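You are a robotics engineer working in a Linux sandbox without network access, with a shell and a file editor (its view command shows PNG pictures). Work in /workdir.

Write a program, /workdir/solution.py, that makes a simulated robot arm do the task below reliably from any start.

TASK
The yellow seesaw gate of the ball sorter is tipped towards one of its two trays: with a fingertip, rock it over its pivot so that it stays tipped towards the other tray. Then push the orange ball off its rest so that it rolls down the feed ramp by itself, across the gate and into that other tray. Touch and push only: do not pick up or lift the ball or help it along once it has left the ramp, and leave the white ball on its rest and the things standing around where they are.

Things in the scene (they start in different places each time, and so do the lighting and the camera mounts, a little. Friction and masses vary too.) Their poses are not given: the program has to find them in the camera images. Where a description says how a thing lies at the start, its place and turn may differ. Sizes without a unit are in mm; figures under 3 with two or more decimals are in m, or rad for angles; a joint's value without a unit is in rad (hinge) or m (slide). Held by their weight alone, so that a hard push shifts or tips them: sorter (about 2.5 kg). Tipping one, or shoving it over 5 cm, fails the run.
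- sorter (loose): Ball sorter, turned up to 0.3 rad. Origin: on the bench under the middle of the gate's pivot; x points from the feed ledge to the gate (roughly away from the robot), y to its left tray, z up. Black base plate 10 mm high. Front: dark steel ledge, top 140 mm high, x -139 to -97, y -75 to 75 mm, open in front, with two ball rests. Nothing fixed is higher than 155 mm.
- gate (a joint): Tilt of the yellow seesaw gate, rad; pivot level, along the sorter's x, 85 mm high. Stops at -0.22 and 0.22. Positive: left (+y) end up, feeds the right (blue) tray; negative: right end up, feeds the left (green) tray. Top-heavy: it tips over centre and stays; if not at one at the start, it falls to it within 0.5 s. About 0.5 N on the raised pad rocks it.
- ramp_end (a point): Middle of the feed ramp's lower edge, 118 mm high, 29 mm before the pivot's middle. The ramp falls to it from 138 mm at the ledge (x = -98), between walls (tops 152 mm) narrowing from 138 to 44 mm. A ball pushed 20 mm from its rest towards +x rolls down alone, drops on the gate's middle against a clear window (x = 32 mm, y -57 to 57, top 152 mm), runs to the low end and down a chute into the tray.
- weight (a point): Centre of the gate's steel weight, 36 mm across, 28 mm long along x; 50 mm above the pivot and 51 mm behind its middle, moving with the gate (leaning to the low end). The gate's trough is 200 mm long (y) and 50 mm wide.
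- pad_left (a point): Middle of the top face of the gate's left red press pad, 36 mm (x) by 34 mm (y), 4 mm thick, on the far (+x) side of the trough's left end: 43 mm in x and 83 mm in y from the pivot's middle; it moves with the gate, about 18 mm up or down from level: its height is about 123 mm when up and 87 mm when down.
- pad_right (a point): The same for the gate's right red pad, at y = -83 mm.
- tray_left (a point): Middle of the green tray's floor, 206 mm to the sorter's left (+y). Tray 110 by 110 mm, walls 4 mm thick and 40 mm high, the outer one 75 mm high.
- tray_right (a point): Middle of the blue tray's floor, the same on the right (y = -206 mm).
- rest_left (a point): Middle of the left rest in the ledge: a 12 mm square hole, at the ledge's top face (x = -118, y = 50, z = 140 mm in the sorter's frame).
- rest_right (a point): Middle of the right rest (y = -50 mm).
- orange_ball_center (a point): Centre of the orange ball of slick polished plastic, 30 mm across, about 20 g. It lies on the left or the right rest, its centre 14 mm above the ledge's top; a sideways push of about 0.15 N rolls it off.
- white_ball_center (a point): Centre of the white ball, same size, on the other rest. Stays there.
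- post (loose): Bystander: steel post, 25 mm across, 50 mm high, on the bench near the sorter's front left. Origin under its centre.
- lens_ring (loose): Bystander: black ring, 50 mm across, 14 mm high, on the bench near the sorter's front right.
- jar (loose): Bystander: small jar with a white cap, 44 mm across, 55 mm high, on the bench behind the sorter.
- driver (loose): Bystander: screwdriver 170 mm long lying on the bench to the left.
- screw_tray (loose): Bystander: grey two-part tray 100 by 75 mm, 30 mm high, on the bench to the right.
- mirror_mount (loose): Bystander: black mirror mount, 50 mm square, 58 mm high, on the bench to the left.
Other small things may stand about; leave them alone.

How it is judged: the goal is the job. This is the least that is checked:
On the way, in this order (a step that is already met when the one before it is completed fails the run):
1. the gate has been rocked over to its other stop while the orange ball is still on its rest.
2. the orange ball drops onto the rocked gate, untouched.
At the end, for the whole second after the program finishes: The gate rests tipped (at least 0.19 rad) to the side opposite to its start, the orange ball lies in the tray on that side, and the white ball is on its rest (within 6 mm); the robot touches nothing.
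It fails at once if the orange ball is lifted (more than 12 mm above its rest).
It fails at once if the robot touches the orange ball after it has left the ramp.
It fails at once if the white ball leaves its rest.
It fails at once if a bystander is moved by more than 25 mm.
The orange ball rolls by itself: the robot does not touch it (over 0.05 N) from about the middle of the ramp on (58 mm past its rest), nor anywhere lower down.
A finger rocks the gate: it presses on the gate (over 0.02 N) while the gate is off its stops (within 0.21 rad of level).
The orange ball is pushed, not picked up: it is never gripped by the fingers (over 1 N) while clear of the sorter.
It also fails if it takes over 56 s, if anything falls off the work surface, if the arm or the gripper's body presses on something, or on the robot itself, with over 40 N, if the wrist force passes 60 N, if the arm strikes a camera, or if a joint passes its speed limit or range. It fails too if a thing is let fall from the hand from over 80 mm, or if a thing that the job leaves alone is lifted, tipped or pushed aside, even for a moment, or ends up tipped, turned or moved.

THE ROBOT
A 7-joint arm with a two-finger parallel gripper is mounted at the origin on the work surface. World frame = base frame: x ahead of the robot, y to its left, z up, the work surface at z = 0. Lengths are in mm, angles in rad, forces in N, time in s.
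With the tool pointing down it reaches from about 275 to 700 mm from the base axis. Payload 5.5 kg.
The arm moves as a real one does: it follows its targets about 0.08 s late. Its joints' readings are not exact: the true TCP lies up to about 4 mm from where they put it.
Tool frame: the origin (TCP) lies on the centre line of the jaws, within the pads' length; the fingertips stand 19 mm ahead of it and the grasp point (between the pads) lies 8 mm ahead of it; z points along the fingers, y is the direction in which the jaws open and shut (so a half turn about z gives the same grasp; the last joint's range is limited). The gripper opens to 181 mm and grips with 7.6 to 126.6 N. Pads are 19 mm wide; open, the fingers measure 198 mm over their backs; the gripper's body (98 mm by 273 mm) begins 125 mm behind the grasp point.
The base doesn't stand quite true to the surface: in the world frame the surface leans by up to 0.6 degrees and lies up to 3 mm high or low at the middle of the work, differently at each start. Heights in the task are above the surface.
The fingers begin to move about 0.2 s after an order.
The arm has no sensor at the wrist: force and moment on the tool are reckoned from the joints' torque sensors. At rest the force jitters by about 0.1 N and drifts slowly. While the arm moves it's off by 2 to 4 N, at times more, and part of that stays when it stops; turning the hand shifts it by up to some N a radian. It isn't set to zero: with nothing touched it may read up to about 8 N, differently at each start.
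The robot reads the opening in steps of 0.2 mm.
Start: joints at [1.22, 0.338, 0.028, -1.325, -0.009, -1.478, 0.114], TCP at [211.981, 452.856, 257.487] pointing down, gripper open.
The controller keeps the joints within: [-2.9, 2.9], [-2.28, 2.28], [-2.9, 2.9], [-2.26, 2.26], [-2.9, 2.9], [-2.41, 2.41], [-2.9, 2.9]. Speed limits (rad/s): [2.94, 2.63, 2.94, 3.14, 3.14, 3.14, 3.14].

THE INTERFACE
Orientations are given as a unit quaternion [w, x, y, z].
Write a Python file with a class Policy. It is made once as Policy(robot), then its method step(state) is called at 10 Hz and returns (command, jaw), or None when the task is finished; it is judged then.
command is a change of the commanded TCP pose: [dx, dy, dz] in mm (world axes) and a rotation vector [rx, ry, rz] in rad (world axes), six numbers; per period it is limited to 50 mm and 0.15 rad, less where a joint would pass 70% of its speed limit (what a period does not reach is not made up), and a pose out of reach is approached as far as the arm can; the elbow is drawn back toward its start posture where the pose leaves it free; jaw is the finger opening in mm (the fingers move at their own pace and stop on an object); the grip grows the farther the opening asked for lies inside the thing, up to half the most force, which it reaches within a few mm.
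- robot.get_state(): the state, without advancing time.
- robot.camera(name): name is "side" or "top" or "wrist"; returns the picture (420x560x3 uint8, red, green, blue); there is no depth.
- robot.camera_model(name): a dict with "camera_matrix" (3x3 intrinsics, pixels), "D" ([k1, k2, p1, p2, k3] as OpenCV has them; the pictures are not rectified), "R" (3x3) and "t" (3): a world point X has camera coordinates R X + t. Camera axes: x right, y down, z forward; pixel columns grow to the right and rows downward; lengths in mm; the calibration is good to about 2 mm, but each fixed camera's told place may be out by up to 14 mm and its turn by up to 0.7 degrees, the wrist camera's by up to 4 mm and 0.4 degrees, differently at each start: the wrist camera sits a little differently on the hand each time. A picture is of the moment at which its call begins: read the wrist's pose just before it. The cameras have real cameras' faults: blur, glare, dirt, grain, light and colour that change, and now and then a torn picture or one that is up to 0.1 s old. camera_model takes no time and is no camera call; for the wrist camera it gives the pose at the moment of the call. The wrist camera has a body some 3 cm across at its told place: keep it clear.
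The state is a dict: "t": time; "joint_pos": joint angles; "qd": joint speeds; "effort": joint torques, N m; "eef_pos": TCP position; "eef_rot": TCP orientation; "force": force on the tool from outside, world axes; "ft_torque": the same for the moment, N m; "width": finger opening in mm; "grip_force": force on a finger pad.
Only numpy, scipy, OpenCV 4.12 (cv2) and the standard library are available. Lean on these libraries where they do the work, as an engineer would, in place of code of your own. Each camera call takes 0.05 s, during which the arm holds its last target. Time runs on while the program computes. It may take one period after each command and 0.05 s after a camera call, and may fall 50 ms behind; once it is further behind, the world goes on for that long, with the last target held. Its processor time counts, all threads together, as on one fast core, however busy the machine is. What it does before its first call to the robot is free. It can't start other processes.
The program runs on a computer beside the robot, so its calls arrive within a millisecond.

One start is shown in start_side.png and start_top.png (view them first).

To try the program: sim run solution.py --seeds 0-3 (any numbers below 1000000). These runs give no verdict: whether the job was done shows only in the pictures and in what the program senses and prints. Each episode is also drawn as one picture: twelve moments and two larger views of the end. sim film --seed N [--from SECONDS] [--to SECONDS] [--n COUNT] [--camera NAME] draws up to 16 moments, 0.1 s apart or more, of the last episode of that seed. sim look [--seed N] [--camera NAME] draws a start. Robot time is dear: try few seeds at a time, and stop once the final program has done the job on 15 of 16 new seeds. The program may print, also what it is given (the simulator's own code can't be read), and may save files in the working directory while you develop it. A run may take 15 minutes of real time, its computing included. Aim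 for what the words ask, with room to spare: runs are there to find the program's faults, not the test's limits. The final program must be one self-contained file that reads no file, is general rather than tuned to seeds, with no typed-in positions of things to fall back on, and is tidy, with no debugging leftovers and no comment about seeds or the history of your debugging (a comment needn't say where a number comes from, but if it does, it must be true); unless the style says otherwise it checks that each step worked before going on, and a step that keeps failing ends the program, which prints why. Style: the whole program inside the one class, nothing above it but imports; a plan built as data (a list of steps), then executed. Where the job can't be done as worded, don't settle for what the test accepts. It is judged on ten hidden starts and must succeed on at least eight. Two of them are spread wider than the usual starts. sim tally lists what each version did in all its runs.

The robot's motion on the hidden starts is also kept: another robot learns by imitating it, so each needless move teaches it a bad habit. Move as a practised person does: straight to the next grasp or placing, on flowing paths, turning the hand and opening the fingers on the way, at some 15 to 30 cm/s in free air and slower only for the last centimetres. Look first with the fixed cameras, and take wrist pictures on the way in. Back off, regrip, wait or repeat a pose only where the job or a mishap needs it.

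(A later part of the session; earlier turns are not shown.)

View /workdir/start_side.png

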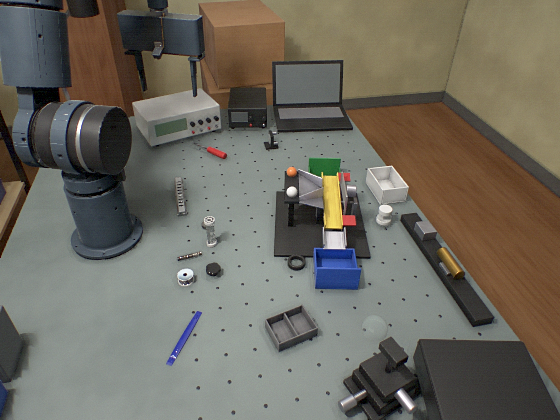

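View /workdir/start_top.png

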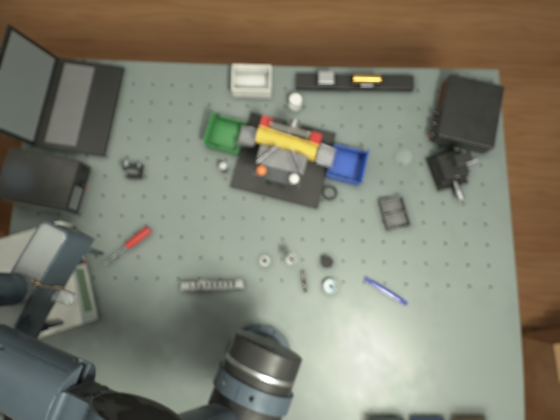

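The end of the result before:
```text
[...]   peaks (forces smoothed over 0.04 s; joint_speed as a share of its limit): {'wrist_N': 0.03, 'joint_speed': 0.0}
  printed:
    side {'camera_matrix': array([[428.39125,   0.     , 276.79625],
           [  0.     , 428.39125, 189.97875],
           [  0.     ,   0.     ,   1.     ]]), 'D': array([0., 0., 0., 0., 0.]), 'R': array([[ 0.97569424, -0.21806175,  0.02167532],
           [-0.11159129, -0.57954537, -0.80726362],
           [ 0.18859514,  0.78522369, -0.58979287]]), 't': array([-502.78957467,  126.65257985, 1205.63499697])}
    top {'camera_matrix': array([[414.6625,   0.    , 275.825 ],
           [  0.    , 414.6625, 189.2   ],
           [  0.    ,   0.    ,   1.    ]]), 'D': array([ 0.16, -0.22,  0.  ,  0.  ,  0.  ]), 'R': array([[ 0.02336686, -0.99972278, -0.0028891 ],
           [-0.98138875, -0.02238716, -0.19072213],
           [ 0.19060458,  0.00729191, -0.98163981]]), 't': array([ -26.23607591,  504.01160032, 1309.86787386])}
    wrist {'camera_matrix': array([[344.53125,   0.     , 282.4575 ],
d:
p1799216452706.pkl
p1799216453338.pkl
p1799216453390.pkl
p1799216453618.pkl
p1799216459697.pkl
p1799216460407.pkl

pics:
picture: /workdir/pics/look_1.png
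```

```bash
cd /workdir; cat > v.py <<'E'
import pickle,glob,cv2,numpy as np
rows=[]
for f in sorted(glob.glob('d/p*.pkl')):
    o=pickle.load(open(f,'rb'))
    r=[]
    for n,c in (('side',(320,210)),('top',(285,150))):
        im=o[n][1][...,::-1]
        r.append(cv2.resize(im[c[1]-90:c[1]+90,c[0]-130:c[0]+130],None,fx=2.5,fy=2.5,interpolation=cv2.INTER_CUBIC))
    rows.append(np.hstack(r))
cv2.imwrite('a.png',np.vstack(rows[:3]));cv2.imwrite('b.png',np.vstack(rows[3:]))
from scipy.spatial.transform import Rotation as Ro
st=o['st'];m=o['wrist'][0]
Rt=Ro.from_quat(st['eef_rot'],scalar_first=True).as_matrix()
print(Rt); print(Rt.T@(-m['R'].T@m['t']-st['eef_pos'])); print(Rt.T@m['R'].T)
for n in('side','top'):
    m=o[n][0];print(-m['R'].T@m['t'])
E
python3 v.py
```

View /workdir/a.png

View /workdir/b.png

View /workdir/pics/look_1.png

```text
[[ 4.23893336e-01  9.05711991e-01 -4.78658833e-04]
 [ 9.05711550e-01 -4.23893602e-01 -8.95251384e-04]
 [-1.01374033e-03 -5.40357387e-05 -9.99999485e-01]]
[  73.04426801  -12.74919108 -225.28269856]
[[ 5.19689029e-04 -9.78761807e-01 -2.05000133e-01]
 [ 9.99999219e-01  2.75700572e-04  1.21874766e-03]
 [-1.13634501e-03 -2.05000606e-01  9.78761187e-01]]
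[  284.74644689 -1009.9525126    843.06197564]
[ 243.13434921  -19.8195498  1362.43030275]
```

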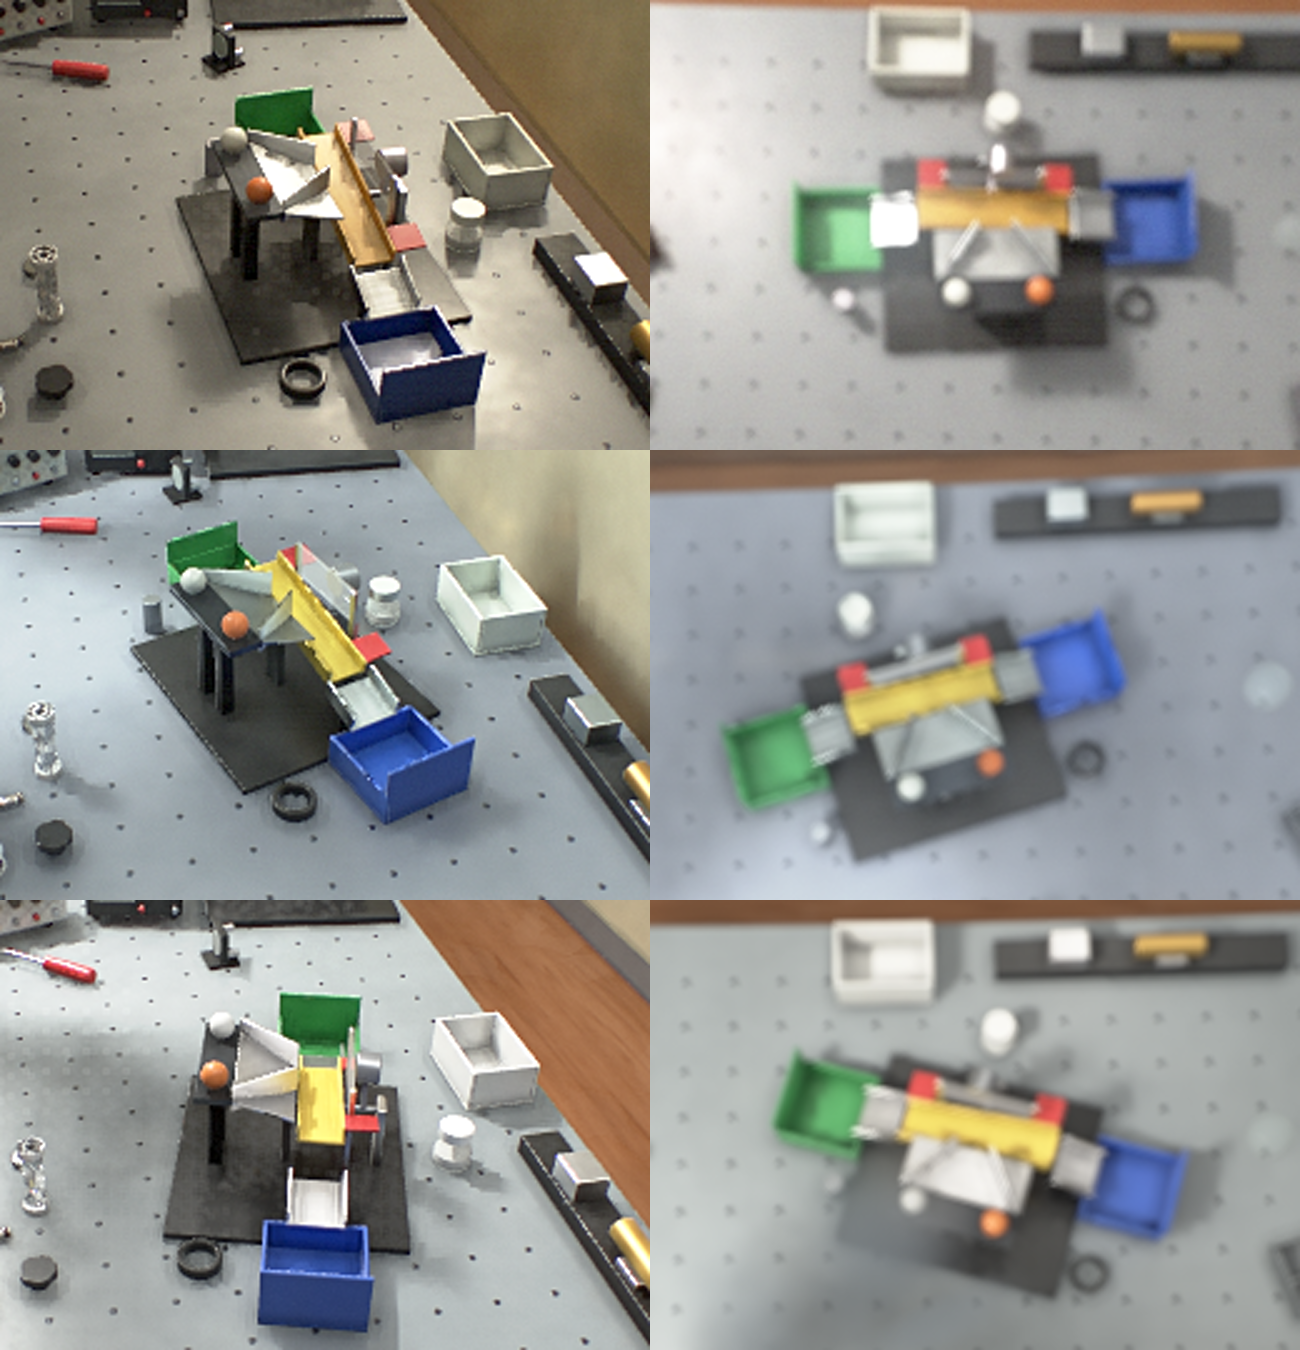

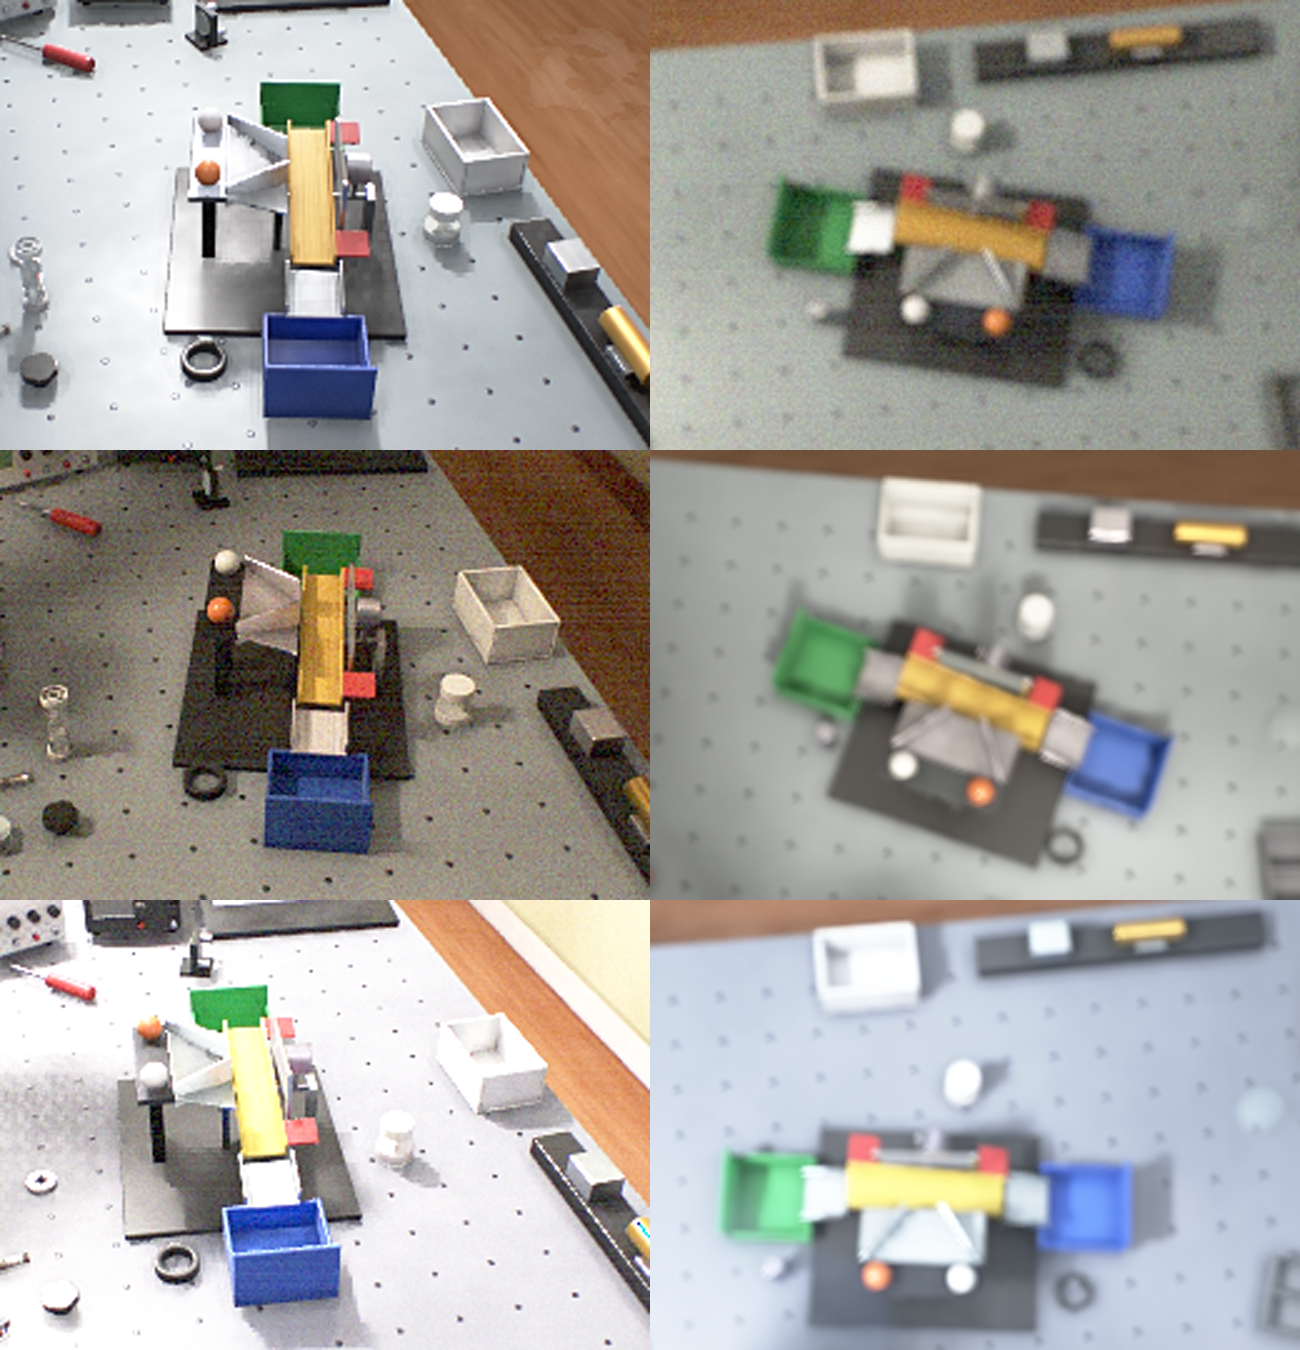

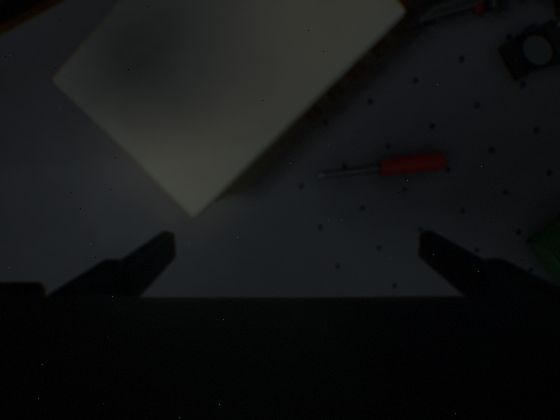

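```bash
cd /workdir; cat > v.py <<'E'
import pickle,glob,cv2,numpy as np
r=[pickle.load(open(f,'rb'))['wrist'][1][...,::-1] for f in sorted(glob.glob('d/p*.pkl'))]
cv2.imwrite('a.png',np.vstack([np.hstack(r[:3]),np.hstack(r[3:])]))
E
python3 v.py; ls pics; sim tally
```

View /workdir/a.png

```text
look_1.png
version 1, probe.py: 6 runs, on seeds 0-5; peak wrist force 0 N, highest fall 0 mm, largest shift of a thing to be left alone 0 mm
The program as it stands hasn't run.
```

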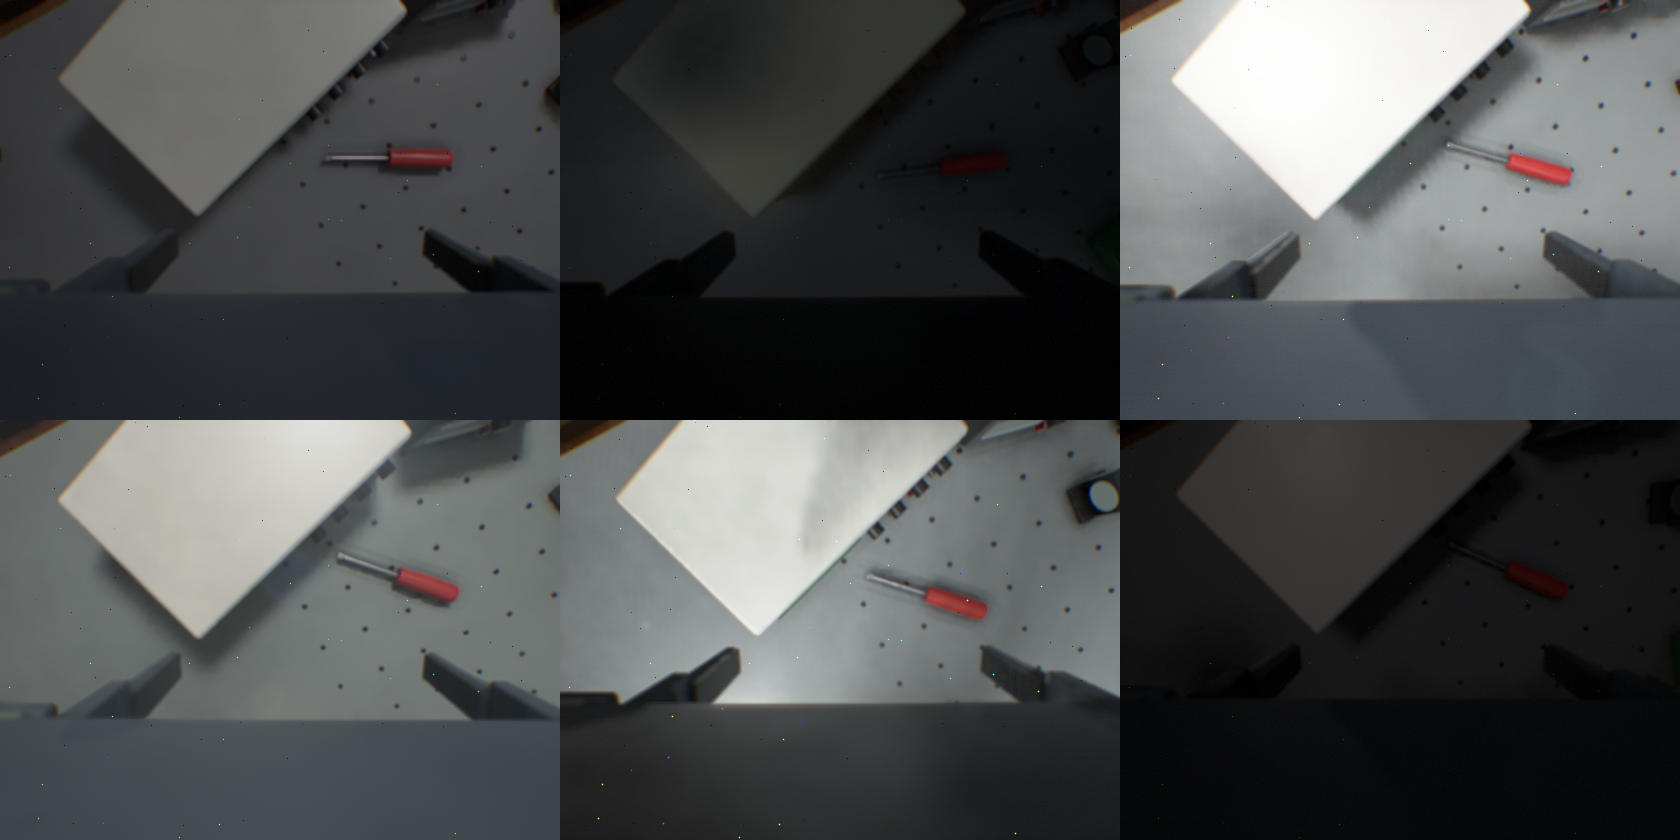

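```bash
cd /workdir; cat > v.py <<'E'
import pickle,glob,cv2,numpy as np
rows=[]
for f in sorted(glob.glob('d/p*.pkl')):
    o=pickle.load(open(f,'rb'))
    for n in ('side','top'):
        im=cv2.GaussianBlur(o[n][1].astype(np.float32),(0,0),1)
        med=np.median(im.reshape(-1,3),0)
        hsv=cv2.cvtColor(im/255,cv2.COLOR_RGB2HSV)
        c={'side':(320,210),'top':(285,150)}[n]
        h=hsv[c[1]-70:c[1]+80,c[0]-90:c[0]+(50 if n=='side' else 90)]
        H=(h[...,0]+60)%360-60
        m=(h[...,1]>.35)&(h[...,2]>.15)
        hist=np.histogram(H[m],np.arange(-20,70,4))[0]
        print(n,med.round(),hist, np.percentile(H[m&(H>80)&(H<180)],[5,50,95]).round(),np.percentile(H[m&(H>180)],[5,50,95]).round())
print(np.arange(-20,70,4))
E
python3 v.py
```

```text
side [117. 105.  79.] [  0   0   0   0   0   1  12 102  21  19  98  27  48 566 181  13   3   3
   1   0   2   2] [101. 120. 124.] [223. 227. 234.]
top [137. 127. 124.] [  0   0   0   0   0 159  33  25  20  70  74  26  43 206 491 116  16   0
   0   0   0   0] [126. 128. 130.] [223. 225. 227.]
side [159. 165. 159.] [  0   0   0   0  17  85  10  10   7  22  88  10   3   6  11   5  54 433
 278   8   2   1] [125. 132. 139.] [222. 223. 226.]
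top [150. 155. 151.] [  0   0   0   1 128  39  21  16  22  76  14   9  11  88  65  16 152 683
   7   0   0   0] [134. 134. 137.] [223. 225. 225.]
side [159. 146. 138.] [  0   0   0   2  25  72   9  10  11   7  78  35   8   2   9  35 186  77
 254  68   0   0] [126. 128. 135.] [224. 225. 227.]
top [136. 126. 125.] [  0   0   0   0   0 177  32  23  11  38  79  32  15  15  82 123 337 486
  14   0   0   0] [126. 128. 129.] [225. 225. 226.]
side [145. 121. 111.] [  0   0   0   1 142  13   7   5   7  26  53   8  25  96 296 409   3   0
   0   0   0   0] [114. 131. 141.] [225. 228. 231.]
top [129. 114. 109.] [  0   0   0   0  15  68  91  46  31  39 104  48  37 180 772  14   3   0
   1   3   0   1] [115. 124. 132.] [223. 226. 230.]
side [118. 102.  81.] [  5   5   8  12  12  66 151  88  90 145 196 226 286 431 849 157  97  49
  36  25  10   9] [ 94. 111. 121.] [217. 225. 234.]
top [125. 125. 120.] [  0   0   0   0   0 159  82  24  14  80  45  34  25  66 525 398  73  12
   7   0   0   0] [123. 125. 126.] [223. 224. 225.]
side [227. 213. 197.] [ 0  0  0  0  9 98  7  1  6 36 12 22  2  1  0  3 24 52 68 56  0  0] [114. 130. 137.] [223. 226. 229.]
top [165. 157. 171.] [  0   0   0  59 115  14  10  11  16  19  23  13   2  12  10   5  21  57
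 208 441   0   0] [140. 143. 146.] [219. 224. 226.]
[-20 -16 -12  -8  -4   0   4   8  12  16  20  24  28  32  36  40  44  48
  52  56  60  64  68]
```

```bash
cd /workdir; cat > solution.py <<'E'
import cv2
import numpy as np
from scipy.interpolate import BSpline
from scipy.optimize import least_squares
from scipy.spatial.transform import Rotation


class Policy:
    """Rocks the sorter's gate with the shut fingertips, then nudges the orange ball down the ramp.

    The fixed cameras give the sorter's rough pose, the raised end of the gate and the ball's rest.
    The plan is a list of fingertip strokes in the sorter's frame; wrist pictures taken on the way
    refine that frame. Lengths are in mm. A side is +1 for the sorter's left and -1 for its right.
    """

    # The sorter, in its own frame.
    PIVOT_Z = 85.0
    GATE_STOP = 0.22
    PAD = (43.0, 83.0, 18.0)          # centre of the left pad, from the pivot, gate level
    PAD_SIZE = (36.0, 34.0)
    BALL = (-118.0, 50.0, 154.0)      # centre of a ball on the left rest
    BALL_RADIUS = 15.0
    TRAY_Y = 206.0
    TRAY_SIZE = 110.0

    # The hand.
    TIP_AHEAD = 19.0                  # fingertips ahead of the TCP
    FINGER_HALF_WIDTH = 9.5
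    JAW = 2.0                         # shut, without the pads pressing on each other
    BODY_ROW = 285                    # the gripper's body fills the wrist picture below this row

    # Motion.
    PERIOD = 0.1
    ACCELERATION = 600.0
    CORRECTION_STEP = 5.0             # most that a new pose estimate bends a stroke per period
    FORCE_LIMIT = 14.0
    TRIES = 3
    DEADLINE = 50.0

    # Hue ranges, in degrees from -60 to 300.
    HUES = {"red": (-22, 11), "orange": (10, 32), "yellow": (28, 70),
            "green": (90, 165), "blue": (205, 245)}

    class Failure(Exception):
        """The job cannot be finished; the message says why."""

    def __init__(self, robot):
        self.robot = robot
        self.state = None
        self.target = None            # commanded fingertip position, world frame
        self.heading = None           # commanded orientation of the hand
        self.speed = 0.0
        self.blocked = False
        self.pose = np.zeros(4)       # the sorter's x, y, z and yaw
        self.shifts = np.zeros((3, 2))  # pixel shift of the wrist, top and side cameras
        self.raised = 0               # end of the gate that is up at the start
        self.ball_side = 0
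        self.presses = 0
        self.sightings = []
        self.program = self._run()

    def step(self, state):
        self.state = state
        try:
            if state["t"] > self.DEADLINE:
                raise self.Failure("out of time")
            return next(self.program), self.JAW
        except StopIteration:
            print("Done: the gate is rocked over and the orange ball lies in its tray.")
        except self.Failure as failure:
            print(f"Stopped: {failure}.")
        return None

    # ------------------------------------------------------------------ the plan

    def _build_plan(self):
        """Steps: a path of control points for the fingertip, its speeds, cameras and check.

        "retry" names the step to take up again when the check fails.
        """
        pad = (self.PAD[0] + 3.0, self.raised * self.PAD[1])
        press_z = 96.0 - 4.0 * self.presses
        touch_x = self.BALL[0] - self.BALL_RADIUS - self.FINGER_HALF_WIDTH
        ball_y = self.ball_side * self.BALL[1]
        behind, push_z = (touch_x - 14.0, ball_y), self.BALL[2] - 4.0
        watch = (touch_x + 45.0, self.raised * 70.0)
        return [
            dict(name="reach the raised pad", path=[(*pad, 235), (*pad, 160)],
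                 speed=280, exit_speed=80, cameras=["wrist"],
                 check=self._check_over_pad, retry="reach the raised pad"),
            dict(name="press the pad", path=[(*pad, press_z)], speed=70, guarded=True,
                 check=self._check_pressed, retry="reach the raised pad"),
            dict(name="lift off the pad", path=[(*pad, 170)],
                 speed=180, exit_speed=150, cameras=["side", "wrist"],
                 check=self._check_gate_rocked, retry="press the pad"),
            dict(name="reach behind the ball", path=[(*pad, 215), (*behind, 215), (*behind, 180)],
                 speed=260, exit_speed=80, cameras=["wrist"],
                 check=self._check_ball_found, retry="reach behind the ball"),
            dict(name="push the ball",
                 path=[(*behind, push_z), (touch_x - 4.0, ball_y, push_z),
                       (touch_x + 25.0, ball_y, push_z)],
                 speed=60, guarded=True,
                 check=self._check_unblocked, retry="reach behind the ball"),
            dict(name="withdraw", path=[(touch_x + 20.0, ball_y, 200), (*watch, 240)], speed=200,
                 check=self._check_ball_left, retry="reach behind the ball"),
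            dict(name="watch the tray", check=self._check_ball_in_tray),
        ]

    def _run(self):
        """Executes the plan, yielding one command per period."""
        self.heading = Rotation.from_quat(self.state["eef_rot"], scalar_first=True)
        self.target = self.state["eef_pos"] + self.heading.apply([0.0, 0.0, self.TIP_AHEAD])
        yield from self._survey()
        plan = self._build_plan()
        names = [step["name"] for step in plan]
        failures = dict.fromkeys(names, 0)
        index = 0
        while index < len(plan):
            step = plan[index]
            if "path" in step:
                yield from self._stroke(step)
            problem = yield from step["check"]()
            if problem is None:
                index += 1
                continue
            failures[step["name"]] += 1
            if "retry" not in step or failures[step["name"]] >= self.TRIES:
                raise self.Failure(f"{step['name']}: {problem}")
            print(f"{step['name']}: {problem}; trying again.")
            self.speed = 0.0
            plan, index = self._build_plan(), names.index(step["retry"])

    # ------------------------------------------------------------------ checks
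    # Each returns None or what went wrong, and holds still only while it has yet to see enough.

    def _hold_until(self, condition, cameras, periods):
        for _ in range(periods):
            if condition():
                return True
            self.speed = 0.0
            yield np.zeros(6)
            for camera in cameras:
                self._observe(camera)
        return condition()

    def _count(self, camera, part, presses):
        return sum(s["camera"] == camera and s["part"] == part and s["presses"] == presses
                   for s in self.sightings)

    def _check_over_pad(self):
        def seen():
            return min(self._count("wrist", ("pad", side), self.presses) for side in (1, -1)) >= 2
        if not (yield from self._hold_until(seen, ["wrist"], 6)):
            return "the wrist camera does not see both pads"
        if self.presses == 0 and self._choose_raised_end() != self.raised:
            self.raised = -self.raised
            self._fit()
            return "the other pad is the raised one"
        return None

    def _check_pressed(self):
        self.presses += 1
        return (yield from self._check_unblocked())

    def _check_unblocked(self):
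        yield from ()
        return "the finger met an obstacle" if self.blocked else None

    def _check_gate_rocked(self):
        rocked = yield from self._hold_until(self._gate_is_rocked, ["side", "wrist"], 5)
        return None if rocked else "the gate has not gone over"

    def _check_ball_found(self):
        def seen():
            return self._count("wrist", ("ball", self.ball_side), self.presses) >= 1
        found = yield from self._hold_until(seen, ["wrist"], 6)
        return None if found else "the wrist camera does not see the orange ball on its rest"

    def _check_ball_left(self):
        left = yield from self._hold_until(lambda: not self._ball_is_on_rest(), [], 5)
        return None if left else "the orange ball is still on its rest"

    def _check_ball_in_tray(self):
        arrived = yield from self._hold_until(self._ball_is_in_tray, [], 40)
        return None if arrived else "the orange ball is not seen in the tray"

    # ------------------------------------------------------------------ motion

    def _stroke(self, step):
        """Follows a spline from the present target, bending it as the pose estimate improves."""
        planned = self.pose.copy()
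        start = self._to_sorter(self.target, planned)
        points, speeds = self._sample_path(np.vstack([start, step["path"]]), step)
        rest_force = np.array(self.state["force"])
        correction = np.zeros(3)
        self.blocked = False
        for i, point in enumerate(points):
            remaining = len(points) - i
            if i % 2 == 1 and "cameras" in step:
                self._observe(step["cameras"][i // 2 % len(step["cameras"])])
            if step.get("guarded") and np.linalg.norm(self.state["force"] - rest_force) > self.FORCE_LIMIT:
                self.blocked, self.speed = True, 0.0
                return
            nominal = self._to_world(point, planned)
            error = self._to_world(point, self.pose) - nominal - correction
            correction += error * min(0.6, self.CORRECTION_STEP / max(np.linalg.norm(error), 1e-6))
            move = nominal + correction - self.target
            upright = Rotation.from_euler("xz", [np.pi, self.pose[3]])
            turn = (upright * self.heading.inv()).as_rotvec()
            turn *= min(1.0, speeds[i] / max(0.6 * speeds[i:].sum() - 0.15 * speeds.sum(), speeds[i], 1e-6))
            turn *= min(1.0, 0.1 / max(np.linalg.norm(turn), 1e-6))
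            self.target = self.target + move
            self.heading = Rotation.from_rotvec(turn) * self.heading
            yield np.concatenate([move, turn])
        self.speed = step.get("exit_speed", 0.0)

    def _sample_path(self, controls, step):
        """One point and speed per period along the spline, within the speed and acceleration limits."""
        degree = min(2, len(controls) - 1)
        knots = np.r_[[0.0] * degree, np.linspace(0, 1, len(controls) - degree + 1), [1.0] * degree]
        curve = BSpline(knots, controls, degree)(np.linspace(0, 1, 200))
        lengths = np.maximum(np.linalg.norm(np.diff(curve, axis=0), axis=1), 1e-6)
        arc = np.r_[0.0, np.cumsum(lengths)]
        tangent = np.gradient(curve, arc, axis=0)
        curvature = np.linalg.norm(np.gradient(tangent, arc, axis=0), axis=1)
        limit = np.minimum(step["speed"] ** 2, self.ACCELERATION / np.maximum(curvature, 1e-9))
        limit[0], limit[-1] = self.speed ** 2, step.get("exit_speed", 0.0) ** 2
        speed = np.sqrt(np.min(limit + 2 * self.ACCELERATION * np.abs(arc[:, None] - arc), axis=1))
        times = np.r_[0.0, np.cumsum(2 * lengths / (speed[1:] + speed[:-1]))]
        ticks = np.linspace(0, times[-1], max(1, round(times[-1] / self.PERIOD)) + 1)
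        points = np.column_stack([np.interp(ticks, times, axis) for axis in curve.T])
        return points[1:], np.linalg.norm(np.diff(points, axis=0), axis=1) / self.PERIOD

    # ------------------------------------------------------------------ geometry

    @staticmethod
    def _to_world(points, pose):
        return Rotation.from_rotvec([0.0, 0.0, pose[3]]).apply(points) + pose[:3]

    @staticmethod
    def _to_sorter(points, pose):
        return Rotation.from_rotvec([0.0, 0.0, -pose[3]]).apply(points - pose[:3])

    def _part_centre(self, part, raised):
        """Centre of a pad or ball in the sorter's frame, with the given end of the gate up."""
        kind, side = part
        if kind == "ball":
            return np.multiply(self.BALL, [1, side, 1])
        x, y, z = np.multiply(self.PAD, [1, side, 1])
        cos, sin = np.cos(raised * self.GATE_STOP), np.sin(raised * self.GATE_STOP)
        return np.array([x, y * cos - z * sin, self.PIVOT_Z + y * sin + z * cos])

    @staticmethod
    def _project(model, point):
        """Pixel of a world point, and the pixels per mm there."""
        local = model["R"] @ point + model["t"]
        pixel, _ = cv2.projectPoints(local[None], np.zeros(3), np.zeros(3),
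                                     model["camera_matrix"], model["D"])
        return pixel.ravel(), model["camera_matrix"][0, 0] / local[2]

    @staticmethod
    def _ray(model, pixel):
        """Where a pixel's ray meets the camera's plane z = 1."""
        return cv2.undistortPoints(np.reshape(pixel, (1, 1, 2)).astype(float),
                                   model["camera_matrix"], model["D"]).ravel()

    def _back_project(self, model, pixel, height):
        origin = -model["R"].T @ model["t"]
        direction = model["R"].T @ np.append(self._ray(model, pixel), 1.0)
        return origin + direction * (height - origin[2]) / direction[2]

    # ------------------------------------------------------------------ vision

    def _capture(self, camera):
        model = self.robot.camera_model(camera)
        picture = cv2.medianBlur(self.robot.camera(camera), 3).astype(np.float32)
        hsv = cv2.cvtColor(cv2.GaussianBlur(picture, (0, 0), 0.8), cv2.COLOR_RGB2HSV)
        hsv[..., 0] = (hsv[..., 0] + 60) % 360 - 60
        return dict(camera=camera, model=model, hsv=hsv)

    def _blobs(self, view, colour):
        """Patches of one colour: centre, area and whether the picture's edge or the hand cuts them."""
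        hue, saturation, value = cv2.split(view["hsv"])
        low, high = self.HUES[colour]
        mask = (hue > low) & (hue < high) & (saturation > 0.33) & (saturation * value > 5)
        mask = cv2.morphologyEx(mask.astype(np.uint8), cv2.MORPH_OPEN, np.ones((3, 3), np.uint8))
        bottom = self.BODY_ROW if view["camera"] == "wrist" else mask.shape[0]
        blobs = []
        for contour in cv2.findContours(mask, cv2.RETR_EXTERNAL, cv2.CHAIN_APPROX_SIMPLE)[0]:
            hull = cv2.convexHull(contour)
            moments = cv2.moments(hull)
            x, y, w, h = cv2.boundingRect(hull)
            blobs.append(dict(pixel=np.array([moments["m10"], moments["m01"]]) / moments["m00"],
                              area=moments["m00"] + cv2.arcLength(hull, True) / 2, box=(x, y, w, h),
                              cut=min(x, y) < 2 or x + w > mask.shape[1] - 2 or y + h > bottom - 2))
        return blobs

    def _behind_fingers(self, view, blob):
        if view["camera"] != "wrist":
            return False
        hand = Rotation.from_quat(self.state["eef_rot"], scalar_first=True)
        half = self.state["width"] / 2 + 14.0
        corners = hand.apply([[self.FINGER_HALF_WIDTH, y, self.TIP_AHEAD] for y in (-half, half)])
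        (left, top), (right, _) = (self._project(view["model"], c + self.state["eef_pos"])[0]
                                   for c in corners)
        x, y, w, h = blob["box"]
        return y + h > top - 6 and x + w > left - 15 and x < right + 15

    def _find(self, view, part, raised, reach):
        """The patch of a part's colour and size nearest to where it should be, or None."""
        model = view["model"]
        centre = self._to_world(self._part_centre(part, raised), self.pose)
        pixel, scale = self._project(model, centre)
        if part[0] == "ball":
            colour, area = "orange", np.pi * (self.BALL_RADIUS * scale) ** 2
        else:
            sight = -model["R"].T @ model["t"] - centre
            colour, area = "red", np.prod(self.PAD_SIZE) * scale ** 2 * sight[2] / np.linalg.norm(sight)
        if colour not in view:
            view[colour] = self._blobs(view, colour)
        least = 0.65 if view["camera"] == "wrist" else 0.45
        near = [b for b in view[colour]
                if least < b["area"] / area < 1.8 and np.linalg.norm(b["pixel"] - pixel) < reach * scale
                and not b["cut"] and not self._behind_fingers(view, b)]
        return min(near, key=lambda b: np.linalg.norm(b["pixel"] - pixel), default=None)

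    def _record(self, view):
        """Adds the pads and the orange ball seen in a picture to the sightings."""
        model = view["model"]
        moving = view["camera"] == "wrist"
        for part in (("pad", 1), ("pad", -1), ("ball", self.ball_side)):
            blob = self._find(view, part, 0, 60.0)
            if blob is not None:
                self.sightings.append(dict(
                    camera=view["camera"], part=part, presses=self.presses,
                    R=model["R"], t=model["t"], focal=model["camera_matrix"][0, 0],
                    ray=self._ray(model, blob["pixel"]),
                    sigma=1.0 + (np.linalg.norm(self.state["qd"]) * 2.0 if moving else 0.5)))

    def _observe(self, camera):
        self._record(self._capture(camera))
        self._fit()

    def _survey(self):
        """Finds the sorter by its trays, then the ball's rest and the gate's raised end."""
        for _ in range(8):
            top = self._capture("top")
            if self._find_trays(top):
                sides = [s for s in (1, -1) if self._find(top, ("ball", s), 0, 35.0) is not None]
                if len(sides) == 1:
                    self.ball_side = sides[0]
                    self.sightings = []
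                    self._record(top)
                    self._record(self._capture("side"))
                    if len(self.sightings) >= 4:
                        self.raised = self._choose_raised_end()
                        self._fit()
                        return
            yield np.zeros(6)
        raise self.Failure("the fixed cameras do not show the sorter with its pads and orange ball")

    def _find_trays(self, view):
        """Sets the pose from the green and blue patches that lie a sorter's length apart."""
        def places(colour, least_area):
            found = [(self._back_project(view["model"], b["pixel"], 30.0), b["area"])
                     for b in self._blobs(view, colour)]
            return [p for p, area in found if area > least_area * self._project(view["model"], p)[1] ** 2]

        gates = places("yellow", 2500.0)
        pairs = [(abs(np.linalg.norm(green - blue) - 2 * self.TRAY_Y)
                  + np.linalg.norm((green + blue) / 2 - gate), green, blue)
                 for green in places("green", 4000.0) for blue in places("blue", 4000.0) for gate in gates]
        if not pairs:
            return False
        misfit, green, blue = min(pairs, key=lambda pair: pair[0])
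        middle, across = (green + blue) / 2, green - blue
        self.pose = np.array([middle[0], middle[1], 0.0, np.arctan2(-across[0], across[1])])
        return misfit < 120.0

    # ------------------------------------------------------------------ estimation

    def _residuals(self, sightings, raised):
        """Function of pose and camera shifts giving the sightings' errors, in standard deviations."""
        points = np.array([self._part_centre(s["part"], raised) for s in sightings])
        camera = [("wrist", "top", "side").index(s["camera"]) for s in sightings]
        R, t, ray, focal, sigma = (np.array([s[key] for s in sightings])
                                   for key in ("R", "t", "ray", "focal", "sigma"))

        def errors(pose, shifts):
            local = np.einsum("nij,nj->ni", R, self._to_world(points, pose)) + t
            pixels = (local[:, :2] / local[:, 2:] - ray) * focal[:, None] + shifts[camera]
            return (pixels / sigma[:, None]).ravel()
        return errors

    def _solve(self, raised):
        """Robust fit of the pose and the fixed cameras' shifts: cost, pose and shifts."""
        errors = self._residuals([s for s in self.sightings if s["presses"] == 0], raised)
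        later = [s for s in self.sightings if s["presses"] > 0 and s["part"][0] == "ball"]
        later_errors = self._residuals(later, raised) if later else lambda pose, shifts: []

        def residuals(x):
            pose, shifts = x[:4], np.r_[0.0, 0.0, x[4:]].reshape(3, 2)
            return np.r_[errors(pose, shifts), later_errors(pose, shifts), x[4:] / 5.0, pose[2] / 2.5]

        fit = least_squares(residuals, np.r_[self.pose, self.shifts[1:].ravel()], loss="soft_l1",
                            x_scale=[1, 1, 1, 0.01, 1, 1, 1, 1], ftol=1e-3, max_nfev=20)
        return fit.cost, fit.x[:4], np.r_[0.0, 0.0, fit.x[4:]].reshape(3, 2)

    def _fit(self):
        _, self.pose, self.shifts = self._solve(self.raised)

    def _choose_raised_end(self):
        return min((1, -1), key=lambda raised: self._solve(raised)[0])

    def _gate_is_rocked(self):
        """True if the pads, since the last press, are seen nearer the other stop than the first."""
        pads = [s for s in self.sightings if s["presses"] == self.presses and s["part"][0] == "pad"]
        if len(pads) < 2:
            return False
        before, after = (np.linalg.norm(self._residuals(pads, raised)(self.pose, self.shifts)
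                                        .reshape(-1, 2), axis=1)
                         for raised in (self.raised, -self.raised))
        return np.mean(after < before) > 0.6

    def _ball_is_on_rest(self):
        return self._find(self._capture("wrist"), ("ball", self.ball_side), 0, 15.0) is not None

    def _ball_is_in_tray(self):
        for camera in ("wrist", "top"):
            view = self._capture(camera)
            for blob in self._blobs(view, "orange"):
                place = self._back_project(view["model"], blob["pixel"], 20.0)
                x, y, _ = self._to_sorter(place, self.pose)
                area = np.pi * (self.BALL_RADIUS * self._project(view["model"], place)[1]) ** 2
                if (max(abs(x), abs(y - self.raised * self.TRAY_Y)) < self.TRAY_SIZE / 2
                        and 0.25 < blob["area"] / area < 1.8):
                    return True
        return False
E
cat > off.py <<'E'
import pickle,glob,numpy as np,time
from solution import Policy
np.set_printoptions(precision=2,suppress=True,linewidth=150)
class R:
    def __init__(s,o): s.o=o
    def camera(s,n): return s.o[n][1]
    def camera_model(s,n): return s.o[n][0]
for f in sorted(glob.glob('d/p*.pkl')):
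    o=pickle.load(open(f,'rb')); p=Policy(R(o)); t=time.process_time(); c=p.step(o['st'])
    print(p.pose,p.raised,p.ball_side,[(s['camera'],s['part']) for s in p.sightings],p.shifts.ravel(),p._solve(1)[0],p._solve(-1)[0],c,time.process_time()-t)
E
python3 off.py
```

```text
Traceback (most recent call last):
  File "/workdir/off.py", line 10, in <module>
    print(p.pose,p.raised,p.ball_side,[(s['camera'],s['part']) for s in p.sightings],p.shifts.ravel(),p._solve(1)[0],p._solve(-1)[0],c,time.process_time()-t)
                                                                                                      ~~~~~~~~^^^
  File "/workdir/solution.py", line 405, in _solve
    fit = least_squares(residuals, np.r_[self.pose, self.shifts[1:].ravel()], loss="soft_l1",
  File "/workdir/solution.py", line 403, in residuals
    return np.r_[errors(pose, shifts), later_errors(pose, shifts), x[4:] / 5.0, pose[2] / 2.5]
                 ~~~~~~^^^^^^^^^^^^^^
  File "/workdir/solution.py", line 390, in errors
    local = np.einsum("nij,nj->ni", R, self._to_world(points, pose)) + t
                                       ~~~~~~~~~~~~~~^^^^^^^^^^^^^^
  File "/workdir/solution.py", line 238, in _to_world
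    return Rotation.from_rotvec([0.0, 0.0, pose[3]]).apply(points) + pose[:3]
           ~~~~~~~~~~~~~~~~~~~~~~~~~~~~~~~~~~~~~~~~~~~~~~~^^^^^^^^
  File "scipy/spatial/transform/_rotation.pyx", line 2580, in scipy.spatial.transform._rotation.Rotation.apply
ValueError: Expected input of shape (3,) or (P, 3), got (0,).
```

```bash
cd /workdir; cat > off2.py <<'E'
import pickle,glob,numpy as np,time
from solution import Policy
np.set_printoptions(precision=2,suppress=True,linewidth=150)
class R:
    def __init__(s,o): s.o=o
    def camera(s,n): return s.o[n][1]
    def camera_model(s,n): return s.o[n][0]
for f in sorted(glob.glob('d/p*.pkl')):
    o=pickle.load(open(f,'rb')); p=Policy(R(o)); p.state=o['st']
    v=p._capture('top'); print(p._find_trays(v),p.pose)
    for c in p.HUES: print('  ',c,[(b['pixel'].round().tolist(),int(b['area'])) for b in p._blobs(v,c) if 190<b['pixel'][0]<380 and 80<b['pixel'][1]<230])
    print([p._project(v['model'],p._to_world(p._part_centre(('ball',s),0),p.pose)) for s in (1,-1)])
E
python3 off2.py
```

```text
False [0. 0. 0. 0.]
   red [([318.0, 130.0], 123), ([267.0, 128.0], 100)]
   orange [([311.0, 176.0], 120), ([269.0, 135.0], 51), ([315.0, 135.0], 79), ([338.0, 162.0], 139714)]
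   yellow [([294.0, 144.0], 1054)]
   green [([215.0, 154.0], 78)]
   blue [([355.0, 149.0], 1210)]
[(array([246.06, 410.08]), np.float64(0.3648371958905936)), (array([283.53, 411.04]), np.float64(0.3650714155863048))]
True [606.28  24.94   0.     0.27]
   red [([235.0, 150.0], 106), ([285.0, 139.0], 103)]
   orange [([291.0, 185.0], 82), ([290.0, 144.0], 8)]
   yellow [([264.0, 158.0], 1120), ([361.0, 81.0], 230)]
   green [([205.0, 183.0], 1105)]
   blue [([324.0, 146.0], 1318)]
[(array([259.02, 194.81]), np.float64(0.3331223636286577)), (array([290.71, 184.86]), np.float64(0.3318254428933095))]
True [637.29 -69.91   0.    -0.3 ]
   red [([315.0, 143.0], 125), ([263.0, 133.0], 116)]
   orange [([292.0, 189.0], 113), ([269.0, 137.0], 8), ([355.0, 146.0], 134464)]
   yellow [([287.0, 153.0], 1335)]
   green [([224.0, 142.0], 1069)]
   blue [([347.0, 175.0], 1321)]
[(array([259.22, 179.39]), np.float64(0.3344948458207776)), (array([291.53, 188.13]), np.float64(0.33619318376969093))]
True [638.61 -62.61   0.    -0.24]
   red [([312.0, 145.0], 114), ([261.0, 134.0], 101)]
   orange [([293.0, 189.0], 137), ([309.0, 149.0], 73), ([261.0, 140.0], 70), ([349.0, 144.0], 137117)]
   yellow [([283.0, 154.0], 1231)]
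   green [([221.0, 152.0], 972)]
   blue [([344.0, 169.0], 1242)]
[(array([260.36, 183.47]), np.float64(0.3275838705442208)), (array([292.82, 188.13]), np.float64(0.32857169607673026))]
True [605.79 -27.71   0.    -0.26]
   red [([314.0, 156.0], 140), ([265.0, 136.0], 123)]
   orange [([287.0, 196.0], 113), ([314.0, 164.0], 8), ([306.0, 158.0], 14), ([267.0, 143.0], 21), ([258.0, 141.0], 11), ([303.0, 175.0], 192928)]
   yellow [([284.0, 161.0], 1299), ([379.0, 93.0], 325)]
   green [([224.0, 146.0], 1018)]
   blue [([342.0, 186.0], 1181)]
[(array([254.52, 185.33]), np.float64(0.3309467896257495)), (array([285.83, 196.04]), np.float64(0.3326604369895849))]
True [552.04  -1.82   0.    -0.15]
   red [([292.0, 163.0], 119), ([239.0, 158.0], 108)]
   orange [([247.0, 210.0], 49)]
   yellow [([264.0, 175.0], 1092)]
   green [([203.0, 178.0], 1151)]
   blue [([328.0, 183.0], 1370)]
[(array([244.89, 209.25]), np.float64(0.3390896757590952)), (array([278.81, 210.54]), np.float64(0.33962697662841224))]
```

```bash
cd /workdir; python3 - <<'E'
s=open('solution.py').read()
a=s.index('    def _capture'); b=s.index('    def _behind_fingers')
s=s[:a]+'''    def _capture(self, camera):
        """Takes a picture and gives it in HSV, white-balanced on its greyer half."""
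        model = self.robot.camera_model(camera)
        picture = cv2.medianBlur(self.robot.camera(camera), 3).astype(np.float32)
        if camera == "wrist":
            picture = picture[:self.BODY_ROW]
        samples = picture[::8, ::8].reshape(-1, 3) + 1.0
        greyness = samples.min(axis=1) / samples.max(axis=1)
        grey = samples[greyness >= np.median(greyness)].mean(axis=0)
        picture = cv2.transform(cv2.GaussianBlur(picture, (0, 0), 0.8), np.diag(grey.mean() / grey))
        hue, saturation, value = cv2.split(cv2.cvtColor(picture, cv2.COLOR_RGB2HSV))
        hue[hue > 300] -= 360
        saturation[saturation * value < 4] = 0
        return dict(camera=camera, model=model, hue=hue, saturation=saturation)

    def _blobs(self, view, colour):
        """Patches of one colour: centre, area, box and whether the picture's edge cuts them."""
        if colour in view:
            return view[colour]
        low, high, least = self.COLOURS[colour]
        mask = (view["hue"] > low) & (view["hue"] < high) & (view["saturation"] > least)
        mask = cv2.morphologyEx(mask.astype(np.uint8), cv2.MORPH_OPEN, np.ones((3, 3), np.uint8))
        view[colour] = []
        for contour in cv2.findContours(mask, cv2.RETR_LIST, cv2.CHAIN_APPROX_SIMPLE)[0]:
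            if cv2.contourArea(contour, oriented=True) > -12:    # a speck, or the rim of a hole
                continue
            hull = cv2.convexHull(contour)
            moments = cv2.moments(hull)
            x, y, w, h = cv2.boundingRect(hull)
            view[colour].append(dict(
                pixel=np.array([moments["m10"], moments["m01"]]) / moments["m00"],
                area=moments["m00"] + cv2.arcLength(hull, True) / 2, box=(x, y, w, h),
                cut=min(x, y, mask.shape[1] - x - w, mask.shape[0] - y - h) < 2))
        return view[colour]

'''+s[b:]
s=s.replace('''        if colour not in view:
            view[colour] = self._blobs(view, colour)
''','').replace('near = [b for b in view[colour]','near = [b for b in self._blobs(view, colour)')
a=s.index('    # Hue ranges'); b=s.index('    class Failure')
s=s[:a]+'''    # Lowest and highest hue, in degrees from -60 to 300, and least saturation.
    COLOURS = {"red": (-25, 10, 0.3), "orange": (9, 32, 0.35), "yellow": (28, 70, 0.3),
               "green": (90, 170, 0.22), "blue": (205, 245, 0.3)}

'''+s[b:]
a=s.index('    def _find_trays'); b=s.index('    # ------------------------------------------------------------------ estimation')
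s=s[:a]+'''    def _find_sorter(self, view):
        """Sets the pose to the one, of those that pairs of patches suggest, that most parts bear out."""
        landmarks = [("green", (0.0, self.TRAY_Y, 30.0), 11000.0),
                     ("blue", (0.0, -self.TRAY_Y, 30.0), 11000.0),
                     ("yellow", (0.0, 0.0, 100.0), 10000.0)]
        for side in (1, -1):
            landmarks += [("red", self._part_centre(("pad", side), 0), 1200.0),
                          ("orange", self._part_centre(("ball", side), 0), 700.0)]
        matches = []
        for colour, point, area in landmarks:
            for blob in self._blobs(view, colour):
                place = self._back_project(view["model"], blob["pixel"], point[2])
                if 0.35 < blob["area"] / self._project(view["model"], place)[1] ** 2 / area < 2.5:
                    matches.append((complex(*point[:2]), complex(*place[:2])))
        best = 0.0
        for (a, seen_a), (b, seen_b) in combinations(matches, 2):
            if abs(a - b) < 150.0 or abs(abs(seen_a - seen_b) - abs(a - b)) > 40.0:
                continue
            yaw = np.angle((seen_a - seen_b) / (a - b))
            origin = (seen_a + seen_b - (a + b) * np.exp(1j * yaw)) / 2
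            own, seen = np.transpose(matches)
            support = np.maximum(0.0, 1 - np.abs((origin + own * np.exp(1j * yaw) - seen) / 35.0) ** 2).sum()
            if abs(yaw) < 1.0 and support > best:
                best, self.pose = support, np.array([origin.real, origin.imag, 0.0, yaw])
        return best > 3.2

'''+s[b:]
s=s.replace('self._find_trays(top)','self._find_sorter(top)').replace('Finds the sorter by its trays, then','Finds the sorter, then').replace('import cv2\n','from itertools import combinations\n\nimport cv2\n',1)
open('solution.py','w').write(s)
E
python3 off.py
```

```text
[643.08 -63.42   0.06   0.06] 1 -1 [('top', ('pad', 1)), ('top', ('pad', -1)), ('top', ('ball', -1)), ('side', ('pad', -1)), ('side', ('ball', -1))] [ 0.    0.    0.19 -1.01  0.03  0.73] 0.9612144294860576 5.735987853318731 (array([ 3.27, -2.98, -0.02,  0.  , -0.  , -0.02]), 2.0) 0.08916105799999996
[615.81  12.74  -0.15   0.26] 1 -1 [('top', ('pad', 1)), ('top', ('pad', -1)), ('top', ('ball', -1)), ('side', ('pad', -1)), ('side', ('ball', -1))] [ 0.    0.   -4.02  1.65  3.53  5.09] 1.648301129587291 7.436162554331304 (array([ 3.17, -2.58, -0.03,  0.  , -0.  , -0.01]), 2.0) 0.08235080200000011
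[627.17 -71.51   0.21  -0.29] -1 -1 [('top', ('pad', 1)), ('top', ('pad', -1)), ('top', ('ball', -1)), ('side', ('pad', -1)), ('side', ('ball', -1))] [ 0.    0.    0.08 -3.81 -1.44  0.38] 8.105373838326214 1.3684166632146253 (array([ 2.78, -3.94, -0.02,  0.  , -0.  , -0.02]), 2.0) 0.07740063799999986
[635.58 -63.52   0.34  -0.26] 1 -1 [('top', ('pad', 1)), ('top', ('pad', -1)), ('top', ('ball', -1)), ('side', ('pad', 1)), ('side', ('pad', -1)), ('side', ('ball', -1))] [ 0.    0.    0.82 -2.03  0.31 -1.92] 2.0347748622714334 13.716180372921555 (array([ 3.31, -3.03, -0.02,  0.  , -0.  , -0.02]), 2.0) 0.08342193599999992
[608.98 -35.05   0.19  -0.27] 1 -1 [('top', ('pad', 1)), ('top', ('pad', -1)), ('top', ('ball', -1)), ('side', ('pad', 1)), ('side', ('pad', -1)), ('side', ('ball', -1))] [ 0.    0.   -0.96 -0.32  1.33 -0.1 ] 0.7634085757268028 13.649477404243559 (array([ 3.19, -2.89, -0.02,  0.  , -0.  , -0.02]), 2.0) 0.08556552600000011
[551.31   1.25   0.16  -0.13] 1 1 [('top', ('pad', 1)), ('top', ('pad', -1)), ('top', ('ball', 1)), ('side', ('pad', -1)), ('side', ('ball', 1))] [ 0.    0.    0.96 -0.99 -0.48 -0.55] 0.4644522517611205 6.35101026423078 (array([ 2.93, -2.78, -0.02,  0.  , -0.  , -0.02]), 2.0) 0.07544013000000005
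```

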